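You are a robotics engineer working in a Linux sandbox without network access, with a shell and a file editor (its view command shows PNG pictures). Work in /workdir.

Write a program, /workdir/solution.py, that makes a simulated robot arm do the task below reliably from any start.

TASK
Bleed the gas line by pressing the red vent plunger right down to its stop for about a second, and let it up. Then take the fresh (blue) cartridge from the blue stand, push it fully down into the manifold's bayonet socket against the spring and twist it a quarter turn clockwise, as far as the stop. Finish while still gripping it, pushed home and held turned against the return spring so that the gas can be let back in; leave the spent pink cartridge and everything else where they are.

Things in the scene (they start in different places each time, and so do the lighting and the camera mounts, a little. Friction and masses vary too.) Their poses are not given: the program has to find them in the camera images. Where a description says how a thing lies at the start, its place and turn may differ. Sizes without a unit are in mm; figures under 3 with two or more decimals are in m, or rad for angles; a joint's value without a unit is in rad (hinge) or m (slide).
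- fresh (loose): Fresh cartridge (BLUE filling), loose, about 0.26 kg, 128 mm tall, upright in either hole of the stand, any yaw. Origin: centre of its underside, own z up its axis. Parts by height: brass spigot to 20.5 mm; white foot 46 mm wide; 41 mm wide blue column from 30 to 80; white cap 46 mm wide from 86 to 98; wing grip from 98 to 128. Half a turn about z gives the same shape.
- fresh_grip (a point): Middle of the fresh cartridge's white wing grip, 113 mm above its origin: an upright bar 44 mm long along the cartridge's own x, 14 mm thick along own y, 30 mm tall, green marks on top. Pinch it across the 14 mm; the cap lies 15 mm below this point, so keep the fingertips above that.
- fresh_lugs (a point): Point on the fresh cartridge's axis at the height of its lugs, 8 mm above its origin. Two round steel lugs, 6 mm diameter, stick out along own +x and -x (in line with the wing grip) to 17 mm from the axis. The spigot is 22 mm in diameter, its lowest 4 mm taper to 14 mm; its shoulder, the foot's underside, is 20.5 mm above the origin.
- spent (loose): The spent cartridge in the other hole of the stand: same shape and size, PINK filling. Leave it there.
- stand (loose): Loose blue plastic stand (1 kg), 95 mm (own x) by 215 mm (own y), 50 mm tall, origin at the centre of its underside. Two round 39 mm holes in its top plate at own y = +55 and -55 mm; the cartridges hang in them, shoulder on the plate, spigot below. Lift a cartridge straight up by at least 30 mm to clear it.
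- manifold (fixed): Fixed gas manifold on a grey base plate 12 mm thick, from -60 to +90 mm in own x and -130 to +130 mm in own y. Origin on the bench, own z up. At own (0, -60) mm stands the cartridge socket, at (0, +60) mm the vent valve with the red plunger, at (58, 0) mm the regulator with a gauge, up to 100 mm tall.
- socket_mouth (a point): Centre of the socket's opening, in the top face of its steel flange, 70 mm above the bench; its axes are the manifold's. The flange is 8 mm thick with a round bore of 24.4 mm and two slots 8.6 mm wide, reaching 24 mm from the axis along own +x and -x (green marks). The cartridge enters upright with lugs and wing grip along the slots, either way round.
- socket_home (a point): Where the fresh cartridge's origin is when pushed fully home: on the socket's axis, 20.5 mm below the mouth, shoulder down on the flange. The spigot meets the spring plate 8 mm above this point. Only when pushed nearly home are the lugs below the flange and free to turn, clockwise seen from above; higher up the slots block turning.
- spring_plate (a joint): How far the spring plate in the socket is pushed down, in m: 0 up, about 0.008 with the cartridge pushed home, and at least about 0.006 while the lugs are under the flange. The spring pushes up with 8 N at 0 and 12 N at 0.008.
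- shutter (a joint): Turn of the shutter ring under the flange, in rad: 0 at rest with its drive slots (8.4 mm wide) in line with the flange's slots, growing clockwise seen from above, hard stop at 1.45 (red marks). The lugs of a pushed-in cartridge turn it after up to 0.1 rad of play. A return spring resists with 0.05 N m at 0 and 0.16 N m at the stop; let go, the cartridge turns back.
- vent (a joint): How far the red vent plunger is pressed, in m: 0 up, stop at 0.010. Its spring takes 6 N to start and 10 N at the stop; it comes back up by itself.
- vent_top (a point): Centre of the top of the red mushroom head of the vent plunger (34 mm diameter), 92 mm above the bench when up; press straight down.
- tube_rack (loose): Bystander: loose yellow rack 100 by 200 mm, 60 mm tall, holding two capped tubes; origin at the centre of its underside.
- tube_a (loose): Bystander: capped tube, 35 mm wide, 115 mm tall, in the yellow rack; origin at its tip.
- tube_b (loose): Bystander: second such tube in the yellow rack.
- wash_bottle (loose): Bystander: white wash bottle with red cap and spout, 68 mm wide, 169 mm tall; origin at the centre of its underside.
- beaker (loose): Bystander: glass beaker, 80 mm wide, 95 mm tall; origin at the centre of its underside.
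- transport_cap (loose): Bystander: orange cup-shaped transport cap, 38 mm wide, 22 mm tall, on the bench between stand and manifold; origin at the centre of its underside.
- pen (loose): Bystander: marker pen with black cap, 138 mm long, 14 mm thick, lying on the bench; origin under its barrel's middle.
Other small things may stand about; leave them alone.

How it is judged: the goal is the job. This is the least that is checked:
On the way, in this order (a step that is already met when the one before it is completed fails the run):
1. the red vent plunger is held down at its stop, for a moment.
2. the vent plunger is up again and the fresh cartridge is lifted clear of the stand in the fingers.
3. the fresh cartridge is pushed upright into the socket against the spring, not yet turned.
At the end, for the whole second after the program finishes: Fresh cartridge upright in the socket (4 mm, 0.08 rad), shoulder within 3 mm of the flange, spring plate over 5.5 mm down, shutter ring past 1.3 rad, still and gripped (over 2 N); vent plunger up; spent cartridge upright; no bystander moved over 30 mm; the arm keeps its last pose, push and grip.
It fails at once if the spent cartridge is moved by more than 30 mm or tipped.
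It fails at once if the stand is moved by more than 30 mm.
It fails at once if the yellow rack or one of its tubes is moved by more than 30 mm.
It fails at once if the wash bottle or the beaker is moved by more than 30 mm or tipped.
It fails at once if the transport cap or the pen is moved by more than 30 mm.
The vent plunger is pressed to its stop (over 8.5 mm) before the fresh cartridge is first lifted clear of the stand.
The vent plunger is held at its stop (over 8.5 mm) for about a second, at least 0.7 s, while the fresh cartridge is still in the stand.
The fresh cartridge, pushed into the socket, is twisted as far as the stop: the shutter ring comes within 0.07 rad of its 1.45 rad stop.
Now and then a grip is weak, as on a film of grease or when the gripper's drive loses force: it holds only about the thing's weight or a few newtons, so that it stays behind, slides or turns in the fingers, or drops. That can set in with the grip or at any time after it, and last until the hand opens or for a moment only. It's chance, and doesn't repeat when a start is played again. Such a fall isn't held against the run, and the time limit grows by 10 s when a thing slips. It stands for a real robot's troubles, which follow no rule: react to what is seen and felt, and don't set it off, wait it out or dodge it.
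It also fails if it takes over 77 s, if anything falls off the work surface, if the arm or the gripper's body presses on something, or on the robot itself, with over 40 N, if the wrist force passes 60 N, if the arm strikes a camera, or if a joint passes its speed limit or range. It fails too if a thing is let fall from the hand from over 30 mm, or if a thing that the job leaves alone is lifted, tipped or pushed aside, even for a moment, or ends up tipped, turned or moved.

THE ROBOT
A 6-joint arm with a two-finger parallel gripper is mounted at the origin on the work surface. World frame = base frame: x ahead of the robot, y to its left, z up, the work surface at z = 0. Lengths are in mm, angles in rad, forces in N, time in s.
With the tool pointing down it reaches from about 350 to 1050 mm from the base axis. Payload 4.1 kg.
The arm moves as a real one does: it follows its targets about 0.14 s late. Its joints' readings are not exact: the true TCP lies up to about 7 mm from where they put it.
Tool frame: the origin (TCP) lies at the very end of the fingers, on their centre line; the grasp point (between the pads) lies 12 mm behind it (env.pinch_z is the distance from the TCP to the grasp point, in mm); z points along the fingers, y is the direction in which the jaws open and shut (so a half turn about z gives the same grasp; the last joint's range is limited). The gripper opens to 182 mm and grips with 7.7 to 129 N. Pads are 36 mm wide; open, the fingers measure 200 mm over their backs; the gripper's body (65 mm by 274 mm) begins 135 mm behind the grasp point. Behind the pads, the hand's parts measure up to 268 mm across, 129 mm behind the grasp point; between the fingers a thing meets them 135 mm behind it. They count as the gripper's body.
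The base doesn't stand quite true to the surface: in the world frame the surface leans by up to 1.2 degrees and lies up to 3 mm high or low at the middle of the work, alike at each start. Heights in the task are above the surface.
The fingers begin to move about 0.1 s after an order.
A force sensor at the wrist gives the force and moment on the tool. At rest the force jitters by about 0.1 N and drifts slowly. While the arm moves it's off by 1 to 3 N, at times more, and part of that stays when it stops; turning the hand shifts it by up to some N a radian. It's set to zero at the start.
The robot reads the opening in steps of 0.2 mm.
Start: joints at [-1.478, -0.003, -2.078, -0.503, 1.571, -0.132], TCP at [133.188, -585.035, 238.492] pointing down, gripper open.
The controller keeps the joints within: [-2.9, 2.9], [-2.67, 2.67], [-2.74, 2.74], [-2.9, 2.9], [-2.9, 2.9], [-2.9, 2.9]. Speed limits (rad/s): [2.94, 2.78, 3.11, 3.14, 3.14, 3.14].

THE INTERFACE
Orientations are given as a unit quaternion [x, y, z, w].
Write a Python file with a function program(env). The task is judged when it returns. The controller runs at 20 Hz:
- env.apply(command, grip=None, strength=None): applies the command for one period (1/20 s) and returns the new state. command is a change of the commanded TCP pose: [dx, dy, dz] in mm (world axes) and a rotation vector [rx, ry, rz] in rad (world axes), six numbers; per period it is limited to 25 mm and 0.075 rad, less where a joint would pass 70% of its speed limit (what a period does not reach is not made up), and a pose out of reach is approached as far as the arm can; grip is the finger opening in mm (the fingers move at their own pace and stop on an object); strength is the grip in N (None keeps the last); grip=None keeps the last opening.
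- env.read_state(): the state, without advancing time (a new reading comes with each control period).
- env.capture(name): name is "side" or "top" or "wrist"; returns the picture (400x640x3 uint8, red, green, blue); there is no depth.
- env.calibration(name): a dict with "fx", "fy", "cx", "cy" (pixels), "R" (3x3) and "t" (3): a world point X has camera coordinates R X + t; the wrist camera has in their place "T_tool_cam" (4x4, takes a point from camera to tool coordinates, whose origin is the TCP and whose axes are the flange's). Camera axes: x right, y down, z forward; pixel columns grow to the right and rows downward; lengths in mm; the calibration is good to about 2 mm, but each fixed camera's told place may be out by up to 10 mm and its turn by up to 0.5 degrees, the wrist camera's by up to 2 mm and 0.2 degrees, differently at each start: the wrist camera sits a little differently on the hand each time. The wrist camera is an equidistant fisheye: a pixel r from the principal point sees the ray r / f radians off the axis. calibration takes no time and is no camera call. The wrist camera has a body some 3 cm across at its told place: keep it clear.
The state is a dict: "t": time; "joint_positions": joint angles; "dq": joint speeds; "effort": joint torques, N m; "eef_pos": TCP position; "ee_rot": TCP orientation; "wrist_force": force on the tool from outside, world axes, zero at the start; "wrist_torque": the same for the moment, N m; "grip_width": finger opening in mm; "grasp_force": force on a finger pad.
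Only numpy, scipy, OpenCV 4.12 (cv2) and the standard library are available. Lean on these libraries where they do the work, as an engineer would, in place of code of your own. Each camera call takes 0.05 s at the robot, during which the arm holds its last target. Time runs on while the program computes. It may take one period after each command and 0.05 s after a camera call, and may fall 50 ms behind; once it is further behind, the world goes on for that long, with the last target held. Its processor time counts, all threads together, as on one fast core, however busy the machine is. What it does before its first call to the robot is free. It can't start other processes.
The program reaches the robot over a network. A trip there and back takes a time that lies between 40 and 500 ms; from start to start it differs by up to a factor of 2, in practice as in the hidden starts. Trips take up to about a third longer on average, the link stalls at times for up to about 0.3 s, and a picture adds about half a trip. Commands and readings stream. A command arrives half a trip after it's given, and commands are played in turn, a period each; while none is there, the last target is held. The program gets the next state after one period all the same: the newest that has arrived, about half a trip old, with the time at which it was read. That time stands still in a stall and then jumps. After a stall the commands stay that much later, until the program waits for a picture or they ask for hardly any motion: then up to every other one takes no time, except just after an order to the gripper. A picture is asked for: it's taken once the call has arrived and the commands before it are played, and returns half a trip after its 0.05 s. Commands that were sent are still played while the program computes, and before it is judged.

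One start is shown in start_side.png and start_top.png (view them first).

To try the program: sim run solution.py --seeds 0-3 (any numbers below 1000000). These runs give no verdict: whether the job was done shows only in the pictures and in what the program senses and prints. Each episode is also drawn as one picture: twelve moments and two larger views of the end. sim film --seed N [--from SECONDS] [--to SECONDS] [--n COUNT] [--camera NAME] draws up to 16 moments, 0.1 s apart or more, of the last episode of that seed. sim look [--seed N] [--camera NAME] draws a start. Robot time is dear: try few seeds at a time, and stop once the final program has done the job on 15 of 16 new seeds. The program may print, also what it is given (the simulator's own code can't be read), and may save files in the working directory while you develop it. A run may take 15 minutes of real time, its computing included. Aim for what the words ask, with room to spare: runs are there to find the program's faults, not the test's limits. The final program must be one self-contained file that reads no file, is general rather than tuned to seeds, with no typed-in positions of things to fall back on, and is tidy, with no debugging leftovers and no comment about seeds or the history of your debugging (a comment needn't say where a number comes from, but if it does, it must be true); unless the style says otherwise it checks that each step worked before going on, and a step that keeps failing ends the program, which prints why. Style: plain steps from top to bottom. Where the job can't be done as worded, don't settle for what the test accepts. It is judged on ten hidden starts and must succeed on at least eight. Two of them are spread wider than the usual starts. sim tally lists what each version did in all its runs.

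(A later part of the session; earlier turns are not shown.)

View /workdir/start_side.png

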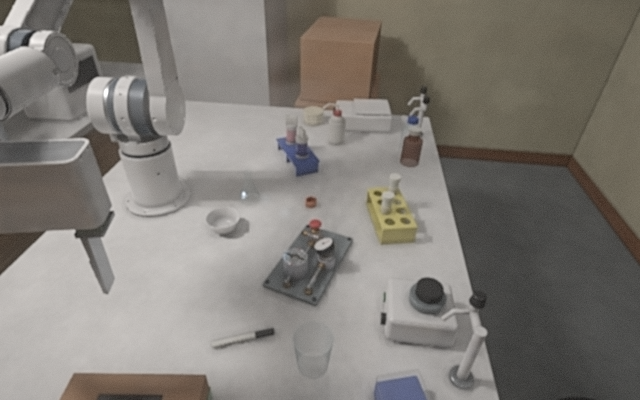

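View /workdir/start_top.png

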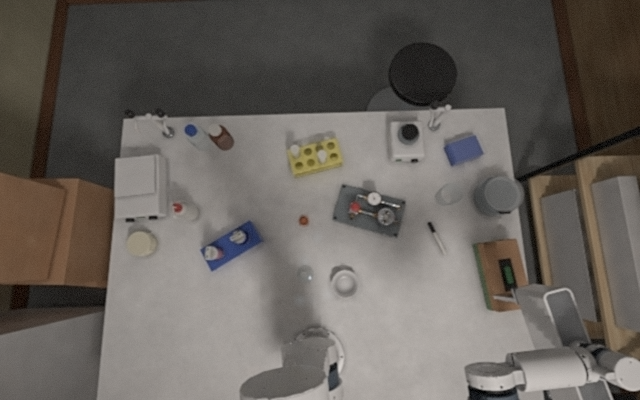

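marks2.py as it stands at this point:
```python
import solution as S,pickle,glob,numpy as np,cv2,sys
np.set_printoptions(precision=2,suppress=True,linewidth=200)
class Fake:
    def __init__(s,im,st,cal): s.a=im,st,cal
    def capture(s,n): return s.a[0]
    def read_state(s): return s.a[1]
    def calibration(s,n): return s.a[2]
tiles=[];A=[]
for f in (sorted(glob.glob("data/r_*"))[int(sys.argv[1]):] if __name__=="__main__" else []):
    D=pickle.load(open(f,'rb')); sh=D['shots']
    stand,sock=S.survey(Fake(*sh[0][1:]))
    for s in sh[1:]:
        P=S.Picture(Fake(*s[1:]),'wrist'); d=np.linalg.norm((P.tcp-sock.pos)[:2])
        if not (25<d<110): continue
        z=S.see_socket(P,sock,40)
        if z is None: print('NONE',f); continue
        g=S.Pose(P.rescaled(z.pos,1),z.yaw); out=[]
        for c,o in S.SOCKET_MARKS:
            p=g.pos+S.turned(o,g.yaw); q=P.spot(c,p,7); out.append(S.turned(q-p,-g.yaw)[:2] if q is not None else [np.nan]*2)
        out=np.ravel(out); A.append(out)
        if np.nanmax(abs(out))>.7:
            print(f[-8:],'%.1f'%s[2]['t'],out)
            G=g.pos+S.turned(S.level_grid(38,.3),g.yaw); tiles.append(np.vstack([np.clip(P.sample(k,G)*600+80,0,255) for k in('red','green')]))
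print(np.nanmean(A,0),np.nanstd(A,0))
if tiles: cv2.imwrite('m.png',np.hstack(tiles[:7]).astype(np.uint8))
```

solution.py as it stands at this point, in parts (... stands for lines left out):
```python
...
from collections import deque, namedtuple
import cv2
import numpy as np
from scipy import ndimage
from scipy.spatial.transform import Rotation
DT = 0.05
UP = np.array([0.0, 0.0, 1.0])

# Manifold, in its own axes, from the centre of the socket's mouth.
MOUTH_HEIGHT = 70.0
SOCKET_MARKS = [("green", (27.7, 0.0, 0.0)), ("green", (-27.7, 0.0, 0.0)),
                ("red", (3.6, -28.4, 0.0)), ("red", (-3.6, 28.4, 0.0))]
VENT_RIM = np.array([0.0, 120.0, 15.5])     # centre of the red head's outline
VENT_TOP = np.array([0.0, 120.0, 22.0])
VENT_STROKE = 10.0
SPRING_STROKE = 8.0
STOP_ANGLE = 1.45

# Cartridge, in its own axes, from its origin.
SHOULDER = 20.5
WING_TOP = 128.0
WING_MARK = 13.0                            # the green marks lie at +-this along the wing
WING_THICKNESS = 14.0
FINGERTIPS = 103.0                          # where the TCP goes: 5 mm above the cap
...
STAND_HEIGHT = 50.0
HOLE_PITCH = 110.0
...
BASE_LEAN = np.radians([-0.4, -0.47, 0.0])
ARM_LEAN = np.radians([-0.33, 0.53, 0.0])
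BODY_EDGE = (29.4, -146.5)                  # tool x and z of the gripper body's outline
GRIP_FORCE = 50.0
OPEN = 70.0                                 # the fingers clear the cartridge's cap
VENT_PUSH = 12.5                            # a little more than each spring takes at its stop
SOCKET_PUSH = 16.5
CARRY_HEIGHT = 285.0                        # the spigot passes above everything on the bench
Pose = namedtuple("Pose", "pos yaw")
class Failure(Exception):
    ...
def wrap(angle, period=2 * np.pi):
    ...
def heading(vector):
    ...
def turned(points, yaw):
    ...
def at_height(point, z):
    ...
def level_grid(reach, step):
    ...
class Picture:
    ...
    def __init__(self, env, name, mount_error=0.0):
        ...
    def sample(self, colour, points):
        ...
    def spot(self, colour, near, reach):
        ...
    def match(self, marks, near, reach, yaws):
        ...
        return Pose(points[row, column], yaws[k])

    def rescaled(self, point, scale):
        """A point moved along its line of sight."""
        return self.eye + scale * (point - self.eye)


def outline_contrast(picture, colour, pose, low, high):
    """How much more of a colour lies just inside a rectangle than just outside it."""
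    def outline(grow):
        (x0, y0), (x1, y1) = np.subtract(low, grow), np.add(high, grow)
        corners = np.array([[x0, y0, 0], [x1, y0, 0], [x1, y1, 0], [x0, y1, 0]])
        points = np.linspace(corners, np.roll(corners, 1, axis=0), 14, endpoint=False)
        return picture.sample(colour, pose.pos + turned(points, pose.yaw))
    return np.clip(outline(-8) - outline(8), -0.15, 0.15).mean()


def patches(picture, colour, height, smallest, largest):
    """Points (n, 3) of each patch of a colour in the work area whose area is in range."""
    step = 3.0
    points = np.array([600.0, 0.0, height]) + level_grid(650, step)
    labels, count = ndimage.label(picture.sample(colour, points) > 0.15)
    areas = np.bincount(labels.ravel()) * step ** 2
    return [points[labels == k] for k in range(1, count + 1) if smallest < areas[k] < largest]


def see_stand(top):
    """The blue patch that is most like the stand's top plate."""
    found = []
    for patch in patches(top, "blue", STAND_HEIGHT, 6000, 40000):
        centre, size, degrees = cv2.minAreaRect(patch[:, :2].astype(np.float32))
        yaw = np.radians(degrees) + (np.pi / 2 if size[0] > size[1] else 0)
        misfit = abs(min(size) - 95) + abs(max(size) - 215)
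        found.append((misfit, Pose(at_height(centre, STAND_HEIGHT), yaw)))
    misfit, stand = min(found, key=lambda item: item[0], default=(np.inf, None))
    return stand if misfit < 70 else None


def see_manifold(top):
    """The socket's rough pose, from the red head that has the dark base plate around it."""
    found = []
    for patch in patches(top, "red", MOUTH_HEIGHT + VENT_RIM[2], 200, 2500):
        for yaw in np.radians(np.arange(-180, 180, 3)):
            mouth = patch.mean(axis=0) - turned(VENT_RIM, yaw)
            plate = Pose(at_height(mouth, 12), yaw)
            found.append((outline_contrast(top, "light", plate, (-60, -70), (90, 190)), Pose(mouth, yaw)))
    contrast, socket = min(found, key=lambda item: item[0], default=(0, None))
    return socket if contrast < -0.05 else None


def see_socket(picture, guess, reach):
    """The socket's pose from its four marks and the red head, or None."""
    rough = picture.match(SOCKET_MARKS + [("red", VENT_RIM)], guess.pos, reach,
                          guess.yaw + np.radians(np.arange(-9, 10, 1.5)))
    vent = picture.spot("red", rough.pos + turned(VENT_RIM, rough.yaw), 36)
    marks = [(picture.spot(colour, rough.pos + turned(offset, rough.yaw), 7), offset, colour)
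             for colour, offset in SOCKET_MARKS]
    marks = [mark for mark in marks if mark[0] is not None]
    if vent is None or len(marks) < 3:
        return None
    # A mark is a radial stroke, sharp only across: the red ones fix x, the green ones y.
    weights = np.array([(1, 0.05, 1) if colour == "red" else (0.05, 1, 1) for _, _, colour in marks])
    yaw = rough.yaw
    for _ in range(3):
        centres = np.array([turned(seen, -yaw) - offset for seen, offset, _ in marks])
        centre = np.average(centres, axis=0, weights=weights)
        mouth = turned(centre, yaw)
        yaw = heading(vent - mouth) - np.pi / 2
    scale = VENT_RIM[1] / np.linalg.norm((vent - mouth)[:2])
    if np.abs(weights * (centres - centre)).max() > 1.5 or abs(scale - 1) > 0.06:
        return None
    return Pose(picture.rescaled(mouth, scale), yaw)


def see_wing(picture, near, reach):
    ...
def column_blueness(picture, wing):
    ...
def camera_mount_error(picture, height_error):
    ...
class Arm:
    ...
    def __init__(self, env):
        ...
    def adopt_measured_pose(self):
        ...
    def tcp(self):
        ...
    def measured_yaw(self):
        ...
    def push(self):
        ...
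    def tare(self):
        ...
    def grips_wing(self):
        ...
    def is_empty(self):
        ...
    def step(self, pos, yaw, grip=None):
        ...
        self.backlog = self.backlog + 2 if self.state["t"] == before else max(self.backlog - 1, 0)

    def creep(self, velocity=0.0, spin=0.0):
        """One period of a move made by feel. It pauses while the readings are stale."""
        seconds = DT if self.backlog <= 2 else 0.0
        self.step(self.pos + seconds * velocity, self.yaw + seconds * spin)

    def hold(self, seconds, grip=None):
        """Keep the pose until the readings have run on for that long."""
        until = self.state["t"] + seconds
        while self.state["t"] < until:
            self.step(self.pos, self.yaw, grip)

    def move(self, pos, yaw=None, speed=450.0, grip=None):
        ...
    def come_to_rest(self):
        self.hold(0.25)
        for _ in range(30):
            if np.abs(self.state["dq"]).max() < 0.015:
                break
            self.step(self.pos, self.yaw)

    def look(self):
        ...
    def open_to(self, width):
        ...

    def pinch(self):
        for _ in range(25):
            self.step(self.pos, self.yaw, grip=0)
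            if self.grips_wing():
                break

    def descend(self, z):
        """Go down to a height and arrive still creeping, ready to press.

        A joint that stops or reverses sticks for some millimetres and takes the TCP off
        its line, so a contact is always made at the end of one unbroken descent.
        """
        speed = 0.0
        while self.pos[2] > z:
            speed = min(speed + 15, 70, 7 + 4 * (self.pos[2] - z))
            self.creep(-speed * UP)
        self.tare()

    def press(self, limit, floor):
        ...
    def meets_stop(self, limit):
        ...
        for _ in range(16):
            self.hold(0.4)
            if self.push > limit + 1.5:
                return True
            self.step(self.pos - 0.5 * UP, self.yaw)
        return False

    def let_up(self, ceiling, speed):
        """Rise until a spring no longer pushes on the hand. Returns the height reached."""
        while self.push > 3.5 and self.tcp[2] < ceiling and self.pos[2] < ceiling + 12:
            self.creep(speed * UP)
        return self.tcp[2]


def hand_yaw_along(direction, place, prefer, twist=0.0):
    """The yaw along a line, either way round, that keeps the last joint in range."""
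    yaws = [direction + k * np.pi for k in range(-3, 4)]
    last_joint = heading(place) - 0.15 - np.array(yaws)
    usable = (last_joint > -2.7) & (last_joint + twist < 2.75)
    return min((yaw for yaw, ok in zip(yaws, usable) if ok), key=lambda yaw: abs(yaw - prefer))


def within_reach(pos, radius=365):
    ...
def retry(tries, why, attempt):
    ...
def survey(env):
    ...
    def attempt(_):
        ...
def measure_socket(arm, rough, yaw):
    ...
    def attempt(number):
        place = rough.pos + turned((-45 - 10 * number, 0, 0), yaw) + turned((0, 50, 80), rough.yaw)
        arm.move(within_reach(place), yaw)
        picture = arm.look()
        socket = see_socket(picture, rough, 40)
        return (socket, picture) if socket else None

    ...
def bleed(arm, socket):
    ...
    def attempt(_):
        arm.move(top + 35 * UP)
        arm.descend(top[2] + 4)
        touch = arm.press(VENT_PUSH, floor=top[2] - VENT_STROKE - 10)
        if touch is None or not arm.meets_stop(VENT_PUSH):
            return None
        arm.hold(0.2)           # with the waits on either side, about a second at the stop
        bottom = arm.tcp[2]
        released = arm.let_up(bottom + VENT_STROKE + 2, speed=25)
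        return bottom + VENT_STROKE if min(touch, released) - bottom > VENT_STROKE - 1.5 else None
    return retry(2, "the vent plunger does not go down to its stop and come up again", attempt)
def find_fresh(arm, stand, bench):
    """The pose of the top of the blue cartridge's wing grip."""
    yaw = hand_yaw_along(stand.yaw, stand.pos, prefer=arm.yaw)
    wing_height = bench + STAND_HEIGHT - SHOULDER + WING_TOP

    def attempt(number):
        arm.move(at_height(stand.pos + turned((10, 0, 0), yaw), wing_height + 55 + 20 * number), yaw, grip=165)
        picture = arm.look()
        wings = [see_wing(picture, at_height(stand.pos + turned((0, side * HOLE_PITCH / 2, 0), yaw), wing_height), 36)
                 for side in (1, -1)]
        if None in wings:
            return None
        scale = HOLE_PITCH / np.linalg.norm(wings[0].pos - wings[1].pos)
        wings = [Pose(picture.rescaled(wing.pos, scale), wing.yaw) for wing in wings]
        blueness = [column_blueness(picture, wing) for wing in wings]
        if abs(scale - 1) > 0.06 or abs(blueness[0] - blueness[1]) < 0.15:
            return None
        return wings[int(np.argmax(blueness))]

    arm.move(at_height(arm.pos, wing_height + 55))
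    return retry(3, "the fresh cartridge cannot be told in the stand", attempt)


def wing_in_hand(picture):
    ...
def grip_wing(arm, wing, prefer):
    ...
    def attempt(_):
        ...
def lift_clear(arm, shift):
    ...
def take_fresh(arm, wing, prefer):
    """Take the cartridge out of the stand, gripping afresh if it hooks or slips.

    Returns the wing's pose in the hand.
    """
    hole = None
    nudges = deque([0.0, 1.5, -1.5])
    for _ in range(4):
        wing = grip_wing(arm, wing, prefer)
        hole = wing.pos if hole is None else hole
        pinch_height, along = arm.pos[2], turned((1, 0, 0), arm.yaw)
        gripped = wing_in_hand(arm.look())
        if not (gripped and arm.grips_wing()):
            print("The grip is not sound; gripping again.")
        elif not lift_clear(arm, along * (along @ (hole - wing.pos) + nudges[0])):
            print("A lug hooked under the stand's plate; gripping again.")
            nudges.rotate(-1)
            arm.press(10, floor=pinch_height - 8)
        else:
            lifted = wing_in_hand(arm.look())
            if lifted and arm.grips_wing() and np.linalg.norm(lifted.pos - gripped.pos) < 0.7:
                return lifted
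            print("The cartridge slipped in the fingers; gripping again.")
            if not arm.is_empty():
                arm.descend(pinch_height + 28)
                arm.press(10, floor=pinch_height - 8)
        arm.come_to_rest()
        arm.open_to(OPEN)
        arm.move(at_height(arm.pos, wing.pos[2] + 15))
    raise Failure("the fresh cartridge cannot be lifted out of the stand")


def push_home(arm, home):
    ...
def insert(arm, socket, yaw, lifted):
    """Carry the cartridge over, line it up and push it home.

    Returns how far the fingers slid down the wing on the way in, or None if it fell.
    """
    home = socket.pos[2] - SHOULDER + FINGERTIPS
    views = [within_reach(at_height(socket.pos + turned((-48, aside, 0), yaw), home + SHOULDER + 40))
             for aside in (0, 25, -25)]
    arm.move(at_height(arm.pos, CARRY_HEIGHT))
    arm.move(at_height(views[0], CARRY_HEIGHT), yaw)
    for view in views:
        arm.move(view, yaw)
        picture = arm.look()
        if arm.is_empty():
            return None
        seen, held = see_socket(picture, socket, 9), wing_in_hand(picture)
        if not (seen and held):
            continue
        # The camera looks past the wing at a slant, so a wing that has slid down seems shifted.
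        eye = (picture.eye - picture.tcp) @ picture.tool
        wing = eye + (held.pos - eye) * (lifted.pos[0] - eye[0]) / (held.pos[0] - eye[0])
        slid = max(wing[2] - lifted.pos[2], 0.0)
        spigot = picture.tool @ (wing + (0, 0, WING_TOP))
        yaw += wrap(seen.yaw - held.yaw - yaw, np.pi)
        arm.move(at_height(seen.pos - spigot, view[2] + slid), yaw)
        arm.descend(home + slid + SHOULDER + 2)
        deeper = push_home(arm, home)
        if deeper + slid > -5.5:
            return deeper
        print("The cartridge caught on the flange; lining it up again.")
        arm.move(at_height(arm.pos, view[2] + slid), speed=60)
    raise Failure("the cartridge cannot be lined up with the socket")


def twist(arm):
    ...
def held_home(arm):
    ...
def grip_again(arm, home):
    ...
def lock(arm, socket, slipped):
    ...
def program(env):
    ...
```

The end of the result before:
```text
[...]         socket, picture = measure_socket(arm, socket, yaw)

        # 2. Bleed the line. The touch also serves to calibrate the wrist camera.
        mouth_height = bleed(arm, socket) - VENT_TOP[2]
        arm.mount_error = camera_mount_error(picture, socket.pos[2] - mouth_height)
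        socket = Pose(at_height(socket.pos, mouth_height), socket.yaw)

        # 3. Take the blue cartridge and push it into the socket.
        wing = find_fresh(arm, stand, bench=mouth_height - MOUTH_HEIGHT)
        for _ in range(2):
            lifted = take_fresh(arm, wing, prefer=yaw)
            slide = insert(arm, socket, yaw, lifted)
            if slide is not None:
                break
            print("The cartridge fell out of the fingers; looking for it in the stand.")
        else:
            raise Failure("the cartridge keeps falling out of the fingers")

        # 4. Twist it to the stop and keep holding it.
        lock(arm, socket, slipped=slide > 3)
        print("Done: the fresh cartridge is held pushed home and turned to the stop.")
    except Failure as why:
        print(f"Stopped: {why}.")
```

```bash
cd /workdir; python3 - <<'E'
s=open('solution.py').read()
def rep(a,b):
    global s
    assert s.count(a)==1,a
    s=s.replace(a,b)
def between(a,b,new):
    global s
    i=s.index(a); j=s.index(b,i)
    s=s[:i]+new+s[j:]
rep("SPRING_STROKE = 8.0\n","")
rep("VENT_STROKE = 10.0\n","PLATE = np.array([[-60.0, -70.0, -58.0], [90.0, -70.0, -58.0], [90.0, 190.0, -58.0], [-60.0, 190.0, -58.0]])\nVENT_STROKE = 10.0\n")
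between("def outline_contrast","def patches",'''def plate_darkness(picture, socket):
    """How much darker it is just inside the outline of the manifold's base plate than outside."""
    def light(grow):
        corners = PLATE + grow * np.sign(PLATE) * (1, 1, 0)
        outline = np.linspace(corners, np.roll(corners, 1, axis=0), 14, endpoint=False)
        return picture.sample("light", socket.pos + turned(outline, socket.yaw))
    return np.clip(light(8) - light(-8), -0.15, 0.15).mean()


''')
between("    found = []\n    for patch in patches(top, \"red\"","def see_socket",'''    poses = [Pose(patch.mean(axis=0) - turned(VENT_RIM, yaw), yaw)
             for patch in patches(top, "red", MOUTH_HEIGHT + VENT_RIM[2], 200, 2500)
             for yaw in np.radians(np.arange(-180, 180, 3))]
    socket = max(poses, key=lambda pose: plate_darkness(top, pose), default=None)
    return socket if socket and plate_darkness(top, socket) > 0.05 else None


''')
rep("def hold(self, seconds, grip=None):","def hold(self, seconds):")
rep("            self.step(self.pos, self.yaw, grip)\n\n    def move","            self.step(self.pos, self.yaw)\n\n    def move")
rep("    def descend(self, z):","    def descend(self, z, carrying=False):")
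rep('''        its line, so a contact is always made at the end of one unbroken descent.
''','''        its line, so a contact is always made at the end of one unbroken descent.
        It ends early if what is being carried leaves the fingers.
''')
rep("        while self.pos[2] > z:\n","        while self.pos[2] > z and not (carrying and self.is_empty()):\n")
rep('''    def let_up(self, ceiling, speed):''','''    def let_up(self, ceiling):''')
rep('''while self.push > 3.5 and self.tcp[2] < ceiling and self.pos[2] < ceiling + 12:
            self.creep(speed * UP)''','''while self.push > 2.5 and self.tcp[2] < ceiling and self.pos[2] < ceiling + 12:
            self.creep(25 * UP)''')
rep("VENT_STROKE + 2, speed=25)","VENT_STROKE + 2)")
rep('''        arm.descend(home + slid + SHOULDER + 2)
''','''        arm.descend(home + slid + SHOULDER + 2, carrying=True)
        if arm.is_empty():
            return None
''')
rep('''            if not arm.is_empty():
                arm.descend(pinch_height + 28)
''','''            arm.descend(pinch_height + 28, carrying=True)
            if not arm.is_empty():
''')
rep('''        arm.move(at_height(arm.pos, wing.pos[2] + 15))
    raise''','''        arm.move(at_height(arm.pos, wing.pos[2] + 15))
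    raise''')
rep('''        wings = [see_wing(picture, at_height(stand.pos + turned((0, side * HOLE_PITCH / 2, 0), yaw), wing_height), 36)
                 for side in (1, -1)]
''','''        holes = [stand.pos + turned((0, side * HOLE_PITCH / 2, 0), yaw) for side in (1, -1)]
        wings = [see_wing(picture, at_height(hole, wing_height), 36) for hole in holes]
''')
rep("the fresh cartridge cannot be told in the stand","the blue cartridge cannot be told from the pink one in the stand")
open('solution.py','w').write(s)
E
python3 - <<'E'
import solution as S,pickle,glob,numpy as np
from marks2 import Fake
for f in sorted(glob.glob('data/r_*'))[-8:]:
    D=pickle.load(open(f,'rb')); a=S.survey(Fake(*D['shots'][0][1:]))[1]; print(a.pos.round(),round(a.yaw,2),[e[3] for e in D['ev'] if e[0]=='see_socket'][0])
E
(cat solution.py tail.py; cat <<'E'
def _inject(E):
    f=hand_yaw_along
    globals()['hand_yaw_along']=lambda d,p,prefer,twist=0.0: f(d,p,prefer+(3.0 if twist else 0),twist)
E
) > dev_flip.py; sim run dev_flip.py --seeds 15 | grep -v -e let_up
```

```text
nan nan
[ 579. -355.   70.] -0.16 Pose([ 570.64 -366.53   73.25], -0.164)
[520. 243.  70.] -0.31 Pose([532.14 243.43  76.35], -0.287)
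[472. 284.  70.] -0.31 Pose([478.07 280.01  78.88], -0.315)
[522. 150.  70.] -0.1 Pose([537.8  139.56  76.36], -0.097)
[ 551. -362.   70.] -0.1 Pose([ 555.82 -358.52   73.15], -0.104)
[ 579. -355.   70.] -0.16 Pose([ 570.64 -366.49   73.19], -0.165)
[ 463. -166.   70.] 0.21 Pose([ 472.29 -177.56   73.29], 0.254)
[522. 150.  70.] -0.1 Pose([537.8  139.56  76.38], -0.097)
seed 15: ran (47.82 s, 0.12 s of it while the program computed)
  peaks (forces smoothed over 0.04 s; joint_speed as a share of its limit): {'wrist_N': 24.58, 'joint_speed': 0.33}
  printed:
      0.3 survey -> (Pose([ 529.77 -279.65   50.  ], 2.067), Pose([472.36 283.87  70.  ], -0.314))
      6.4 see_socket -> Pose([476.29 276.32  78.66], -0.318)
     13.8 press -> 97.86 F [-7.3 -7.5 13.1] z 88.7 Tz 0.13 w 0.5
     15.5 bleed -> 98.73 F [ 0.3 -3.6  0. ] z 99.1 Tz 0.10 w 0.5
     15.5 camera_mount_error -> [ 0.3   0.   -1.93]
     21.1 find_fresh -> Pose([ 486.77 -318.98  159.32], 2.416) F [-0.7 -0.  -0.1] z 219.9 Tz -0.01 w 165.0
     24.8 grip_wing -> Pose([ 486.55 -318.71  159.32], 2.420) F [ 3.1  4.  -2.4] z 135.0 Tz -0.00 w 13.9
     25.2 wing_in_hand -> Pose([  0.17  -1.74 -24.99], -0.001)
     27.5 lift_clear -> True F [-1.4  0.3 -2.8] z 165.8 Tz 0.01 w 13.9
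     28.1 wing_in_hand -> Pose([  0.11  -1.73 -25.  ], -0.001)
     33.9 see_socket -> Pose([477.16 274.85  75.01], -0.314)
     33.9 wing_in_hand -> Pose([  0.13  -1.83 -25.02], -0.000)
     41.5 press -> 167.49 F [-7.9 -2.6 14.6] z 159.6 Tz 0.13 w 13.9
     42.0 push_home -> -0.33 F [-8.3 -2.7 16.3] z 159.6 Tz 0.12 w 13.9
     46.0 twist -> True F [-12.7  -1.3  20.8] z 159.6 Tz 1.05 w 13.9
     46.0 press -> None
     46.5 wing_in_hand -> Pose([  0.2   -1.46 -25.03], 0.006)
     46.5 held_home -> True F [-12.6  -1.   20.6] z 159.6 Tz 1.06 w 13.9
    Done: the fresh cartridge is held pushed home and turned to the stop.
    data/r_1799227331161.pkl
seed 15 drawn, picture: /workdir/pics/film_35_15.png
1 run
/workdir/marks2.py:24: RuntimeWarning: Mean of empty slice
  print(np.nanmean(A,0),np.nanstd(A,0))
numpy/lib/_nanfunctions_impl.py:2015: RuntimeWarning: Degrees of freedom <= 0 for slice.
  var = nanvar(a, axis=axis, dtype=dtype, out=out, ddof=ddof,
```

```bash
cd /workdir; python3 - <<'E'
s=open('solution.py').read()
a='''        return bottom + VENT_STROKE if min(touch, released) - bottom > VENT_STROKE - 1.5 else None
'''
assert a in s
s=s.replace(a,'''        full_stroke = touch - bottom > VENT_STROKE - 3.5        # the touch may be read late
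        return bottom + VENT_STROKE if full_stroke and released - bottom > VENT_STROKE - 1.5 else None
''')
open('solution.py','w').write(s)
E
sim run solution.py --seeds 100-107
```

```text
seed 100: ran (45.68 s, 0.17 s of it while the program computed)
  peaks (forces smoothed over 0.04 s; joint_speed as a share of its limit): {'wrist_N': 42.18, 'joint_speed': 0.5}
  printed:
    Done: the fresh cartridge is held pushed home and turned to the stop.
seed 101: ran (43.69 s, 0.18 s of it while the program computed)
  peaks (forces smoothed over 0.04 s; joint_speed as a share of its limit): {'wrist_N': 29.25, 'joint_speed': 0.29}
  printed:
    The cartridge is not held soundly; gripping again.
    Done: the fresh cartridge is held pushed home and turned to the stop.
seed 102: ran (41.89 s, 0.17 s of it while the program computed)
  peaks (forces smoothed over 0.04 s; joint_speed as a share of its limit): {'wrist_N': 27.65, 'joint_speed': 0.39}
  printed:
    Done: the fresh cartridge is held pushed home and turned to the stop.
seed 103: ran (39.09 s, 0.23 s of it while the program computed)
  peaks (forces smoothed over 0.04 s; joint_speed as a share of its limit): {'wrist_N': 25.46, 'joint_speed': 0.43}
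  printed:
    Done: the fresh cartridge is held pushed home and turned to the stop.
seed 104: ran (41.3 s, 0.1 s of it while the program computed)
  peaks (forces smoothed over 0.04 s; joint_speed as a share of its limit): {'wrist_N': 20.52, 'joint_speed': 0.6}
  printed:
    Done: the fresh cartridge is held pushed home and turned to the stop.
seed 105: ran (42.85 s, 0.17 s of it while the program computed)
  peaks (forces smoothed over 0.04 s; joint_speed as a share of its limit): {'wrist_N': 31.71, 'joint_speed': 0.41}
  printed:
    Done: the fresh cartridge is held pushed home and turned to the stop.
seed 106: ran (37.41 s, 0.12 s of it while the program computed)
  peaks (forces smoothed over 0.04 s; joint_speed as a share of its limit): {'wrist_N': 27.8, 'joint_speed': 0.59}
  printed:
    Done: the fresh cartridge is held pushed home and turned to the stop.
seed 107: ran (43.85 s, 0.11 s of it while the program computed)
  peaks (forces smoothed over 0.04 s; joint_speed as a share of its limit): {'wrist_N': 46.68, 'joint_speed': 0.26}
  printed:
    Done: the fresh cartridge is held pushed home and turned to the stop.
seed 100 drawn, picture: /workdir/pics/film_43_100.png
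seed 101 drawn, picture: /workdir/pics/film_43_101.png
seed 102 drawn, picture: /workdir/pics/film_43_102.png
seed 103 drawn, picture: /workdir/pics/film_43_103.png
seed 104 drawn, picture: /workdir/pics/film_43_104.png
seed 105 drawn, picture: /workdir/pics/film_43_105.png
seed 106 drawn, picture: /workdir/pics/film_43_106.png
seed 107 drawn, picture: /workdir/pics/film_43_107.png
8 run
```

View /workdir/pics/film_43_107.png

```bash
cd /workdir; sim run solution.py --seeds 108-115
```

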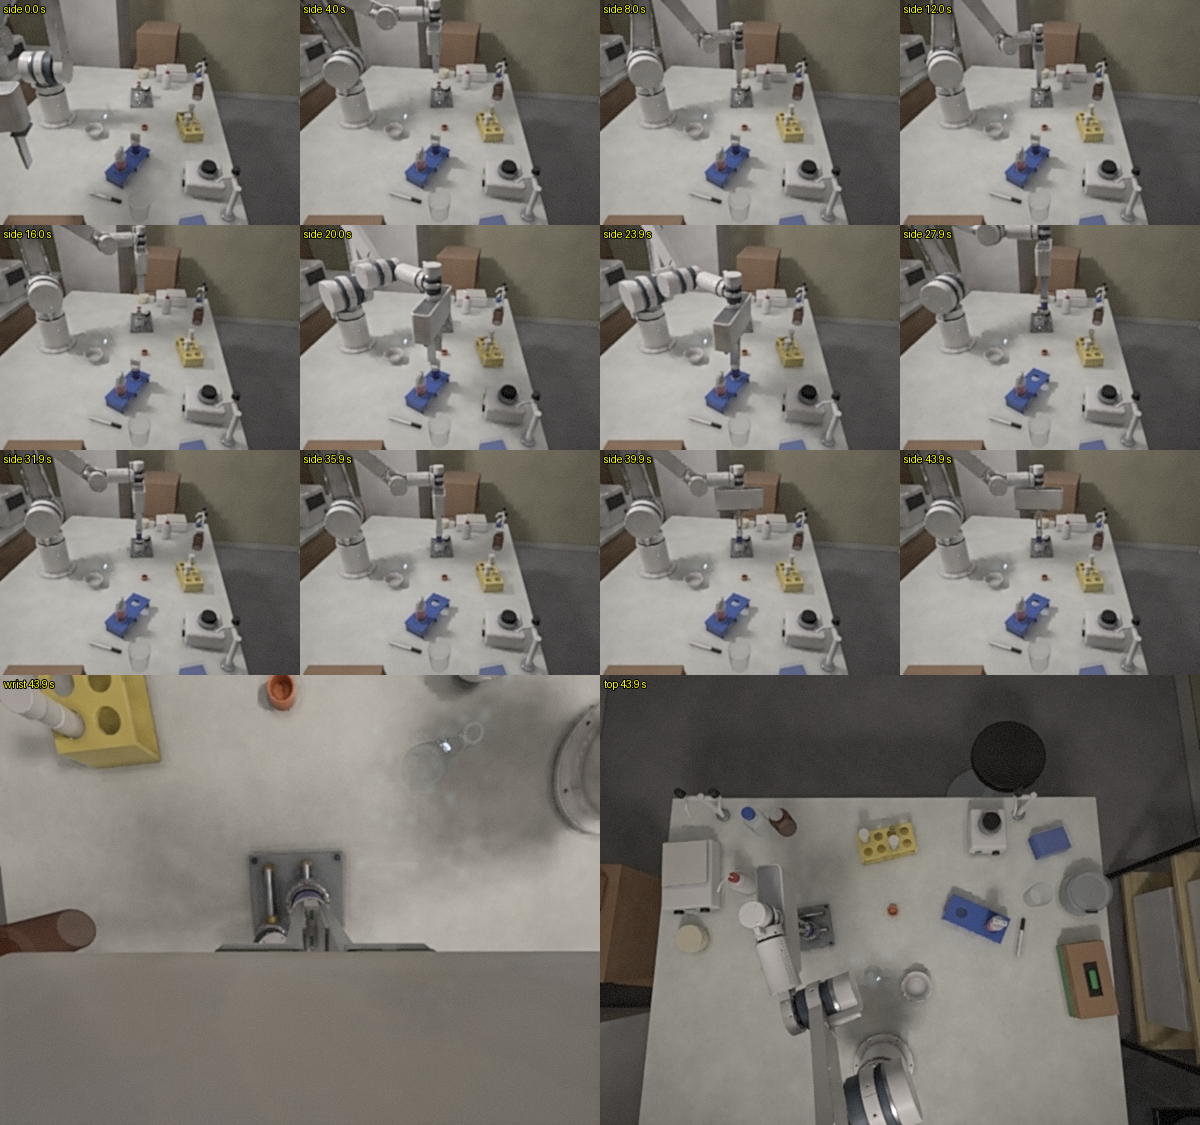

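```text
seed 108: ran (41.82 s, 0.16 s of it while the program computed)
  peaks (forces smoothed over 0.04 s; joint_speed as a share of its limit): {'wrist_N': 32.09, 'joint_speed': 0.47}
  printed:
    Done: the fresh cartridge is held pushed home and turned to the stop.
seed 109: ran (42.93 s, 0.33 s of it while the program computed)
  peaks (forces smoothed over 0.04 s; joint_speed as a share of its limit): {'wrist_N': 39.88, 'joint_speed': 0.56}
  printed:
    Done: the fresh cartridge is held pushed home and turned to the stop.
seed 110: ran (41.28 s, 0.16 s of it while the program computed)
  peaks (forces smoothed over 0.04 s; joint_speed as a share of its limit): {'wrist_N': 23.0, 'joint_speed': 0.4}
  printed:
    Done: the fresh cartridge is held pushed home and turned to the stop.
seed 111: ran (41.68 s, 0.24 s of it while the program computed)
  peaks (forces smoothed over 0.04 s; joint_speed as a share of its limit): {'wrist_N': 39.58, 'joint_speed': 0.44}
  printed:
    Done: the fresh cartridge is held pushed home and turned to the stop.
seed 112: ran (40.28 s, 0.13 s of it while the program computed)
  peaks (forces smoothed over 0.04 s; joint_speed as a share of its limit): {'wrist_N': 31.9, 'joint_speed': 0.29}
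  printed:
    Done: the fresh cartridge is held pushed home and turned to the stop.
seed 113: ran (42.09 s, 0.12 s of it while the program computed)
  peaks (forces smoothed over 0.04 s; joint_speed as a share of its limit): {'wrist_N': 29.4, 'joint_speed': 0.57}
  printed:
    Done: the fresh cartridge is held pushed home and turned to the stop.
seed 114: ran (41.53 s, 0.07 s of it while the program computed)
  peaks (forces smoothed over 0.04 s; joint_speed as a share of its limit): {'wrist_N': 25.77, 'joint_speed': 0.6}
  printed:
    Done: the fresh cartridge is held pushed home and turned to the stop.
seed 115: ran (42.27 s, 0.1 s of it while the program computed)
  peaks (forces smoothed over 0.04 s; joint_speed as a share of its limit): {'wrist_N': 26.45, 'joint_speed': 0.33}
  printed:
    Done: the fresh cartridge is held pushed home and turned to the stop.
seed 108 drawn, picture: /workdir/pics/film_51_108.png
seed 109 drawn, picture: /workdir/pics/film_51_109.png
seed 110 drawn, picture: /workdir/pics/film_51_110.png
seed 111 drawn, picture: /workdir/pics/film_51_111.png
seed 112 drawn, picture: /workdir/pics/film_51_112.png
seed 113 drawn, picture: /workdir/pics/film_51_113.png
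seed 114 drawn, picture: /workdir/pics/film_51_114.png
seed 115 drawn, picture: /workdir/pics/film_51_115.png
8 run
```

```bash
cd /workdir; python3 - <<'E'
import cv2,glob,numpy as np
T=[]
for s in range(100,116):
    im=cv2.imread(glob.glob(f'pics/film_*_{s}.png')[0])
    first=cv2.resize(im[60:225,60:280],(240,180),interpolation=cv2.INTER_CUBIC); last=cv2.resize(im[510:675,960:1180],(240,180),interpolation=cv2.INTER_CUBIC)
    w=cv2.resize(im[840:960,235:395],(240,180),interpolation=cv2.INTER_CUBIC); top=cv2.resize(im[790:1030,740:1060],(240,180))
    t=np.vstack([np.hstack([first,last]),np.hstack([w,top])]); cv2.putText(t,str(s),(4,20),0,.7,(0,255,255),2); T.append(t)
cv2.imwrite('m.png',np.vstack([np.hstack(T[i:i+4]) for i in range(0,16,4)]))
E
sim tally | tail -30; python3 -m pyflakes solution.py 2>/dev/null; grep -n -i -e seed -e debug -e "open(" solution.py; wc -l solution.py
```

View /workdir/m.png

```text
version 1, probe.py: 4 runs, on seeds 0-3; peak wrist force 0 N, highest fall 0 mm, largest shift of a thing to be left alone 0 mm
version 2, probe2.py: 3 runs, on seeds 1-3; peak wrist force 3 N, highest fall 0 mm, largest shift of a thing to be left alone 0 mm
version 3, v1.py: 2 runs, on seeds 1-2; peak wrist force 58 N, highest fall 2 mm, largest shift of a thing to be left alone 690 mm
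version 4, dev.py: 4 runs, on seeds 0-3; peak wrist force 43 N, highest fall 0 mm, largest shift of a thing to be left alone 0 mm
version 5, dev.py: 8 runs, on seeds 4-11; peak wrist force 48 N, highest fall 0 mm, largest shift of a thing to be left alone 0 mm
version 6, dev.py: 4 runs, on seeds 0,4,7,12; peak wrist force 48 N, highest fall 3 mm, largest shift of a thing to be left alone 0 mm
version 7, dev.py: 6 runs, on seeds 4,13-17; peak wrist force 32 N, highest fall 0 mm, largest shift of a thing to be left alone 0 mm
version 8, dev_13.py: 1 runs, on seeds 13; peak wrist force 36 N, highest fall 0 mm, largest shift of a thing to be left alone 6 mm
version 9, dev_14.py: 1 runs, on seeds 14; peak wrist force 25 N, highest fall 0 mm, largest shift of a thing to be left alone 0 mm
version 10, dev_17.py: 1 runs, on seeds 17; peak wrist force 29 N, highest fall 0 mm, largest shift of a thing to be left alone 0 mm
version 11, dev_flip.py: 1 runs, on seeds 15; peak wrist force 25 N, highest fall 0 mm, largest shift of a thing to be left alone 0 mm
version 12, solution.py as it stands: 16 runs, on seeds 100-115; peak wrist force 47 N, highest fall 0 mm, largest shift of a thing to be left alone 0 mm
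670 solution.py
```

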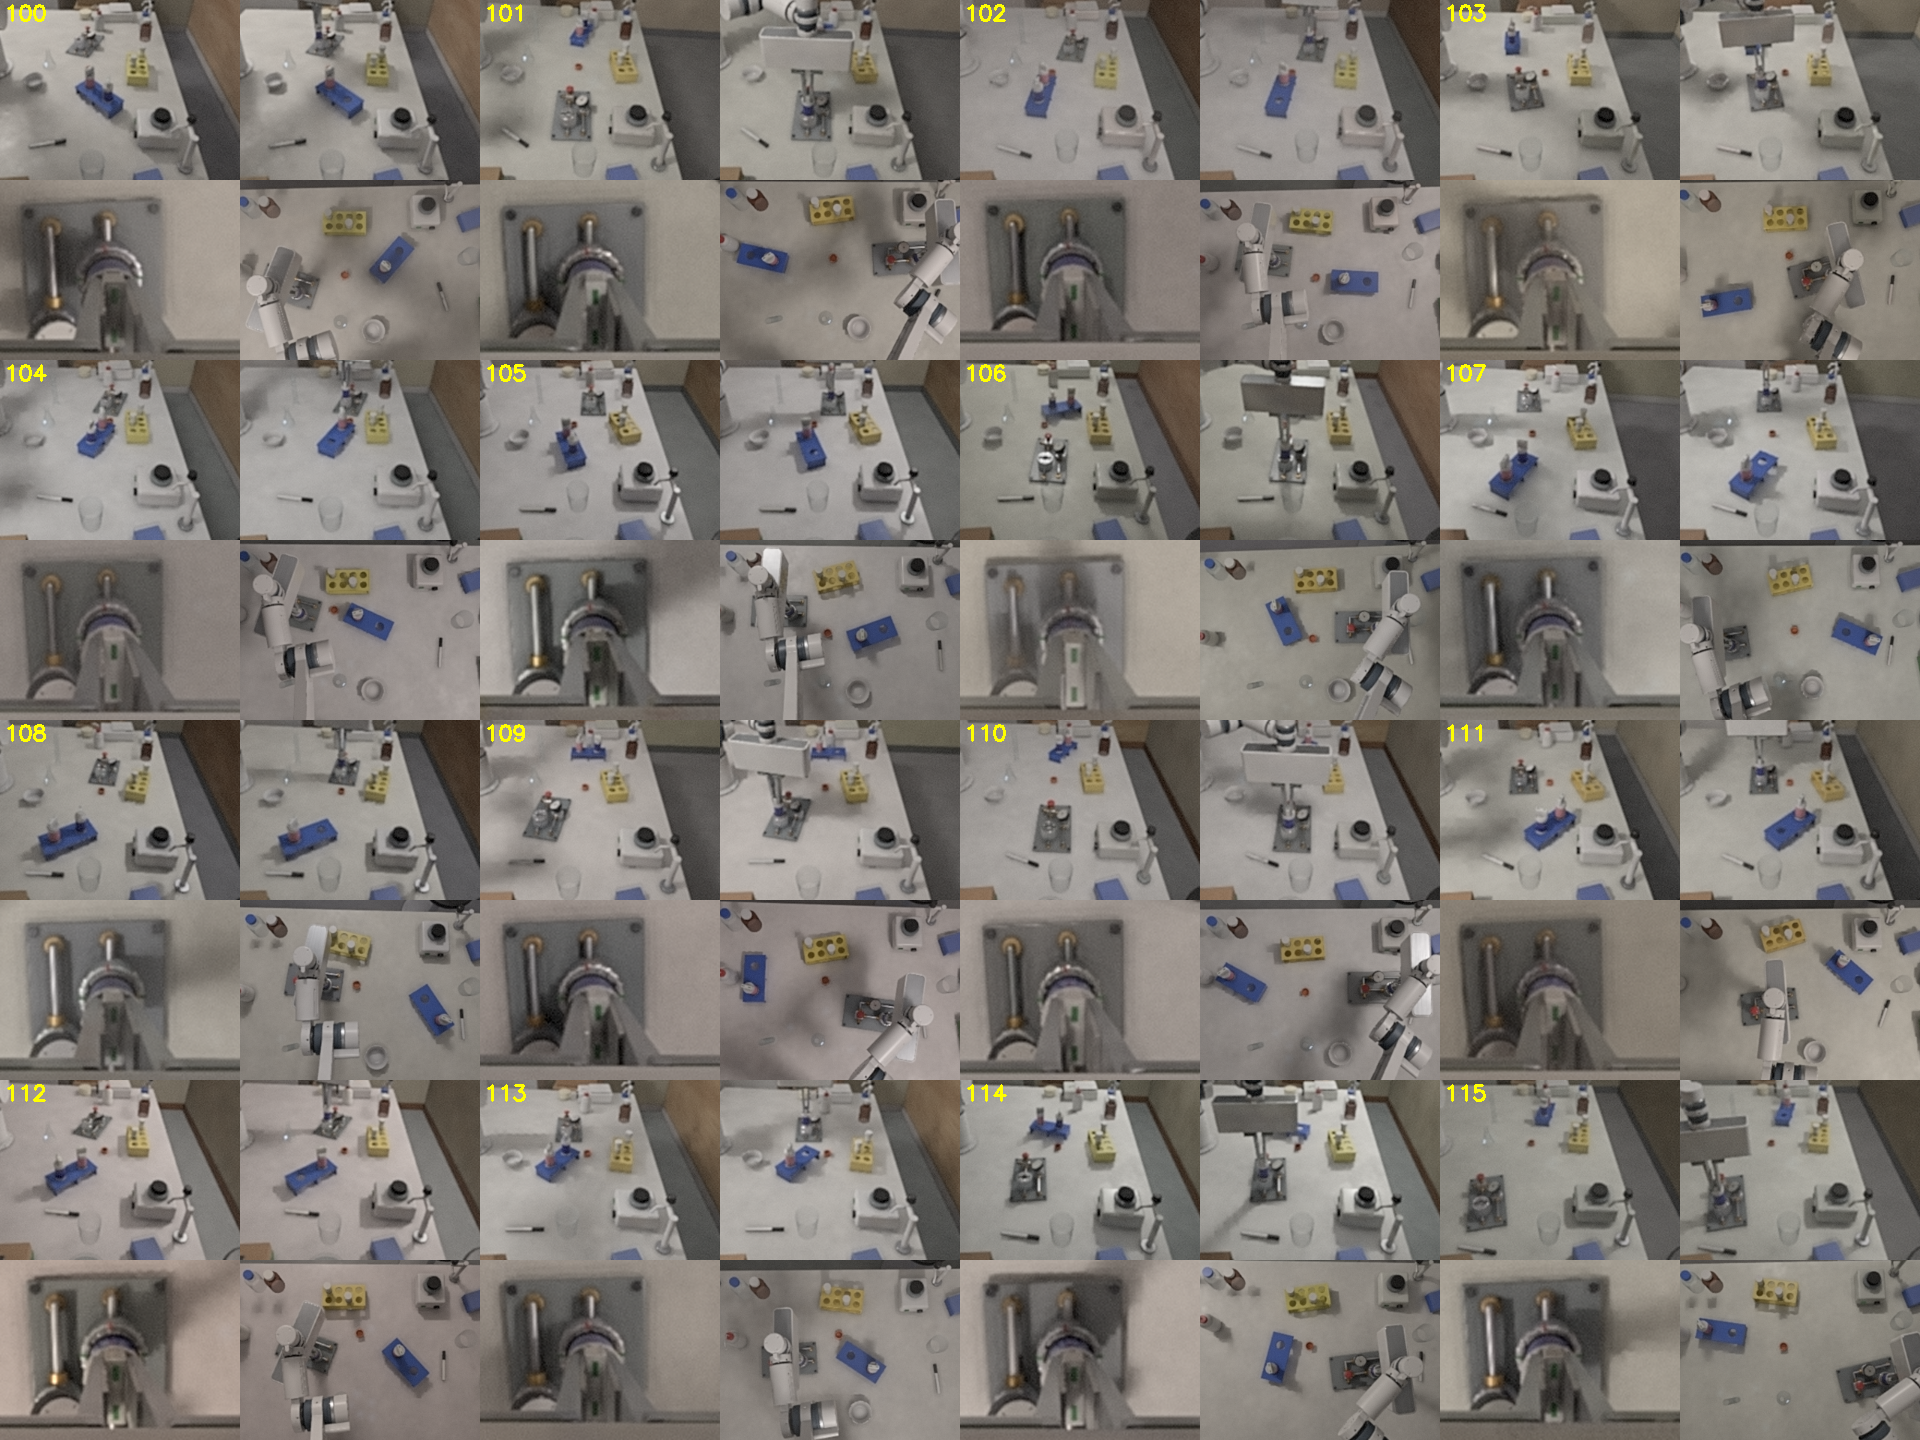

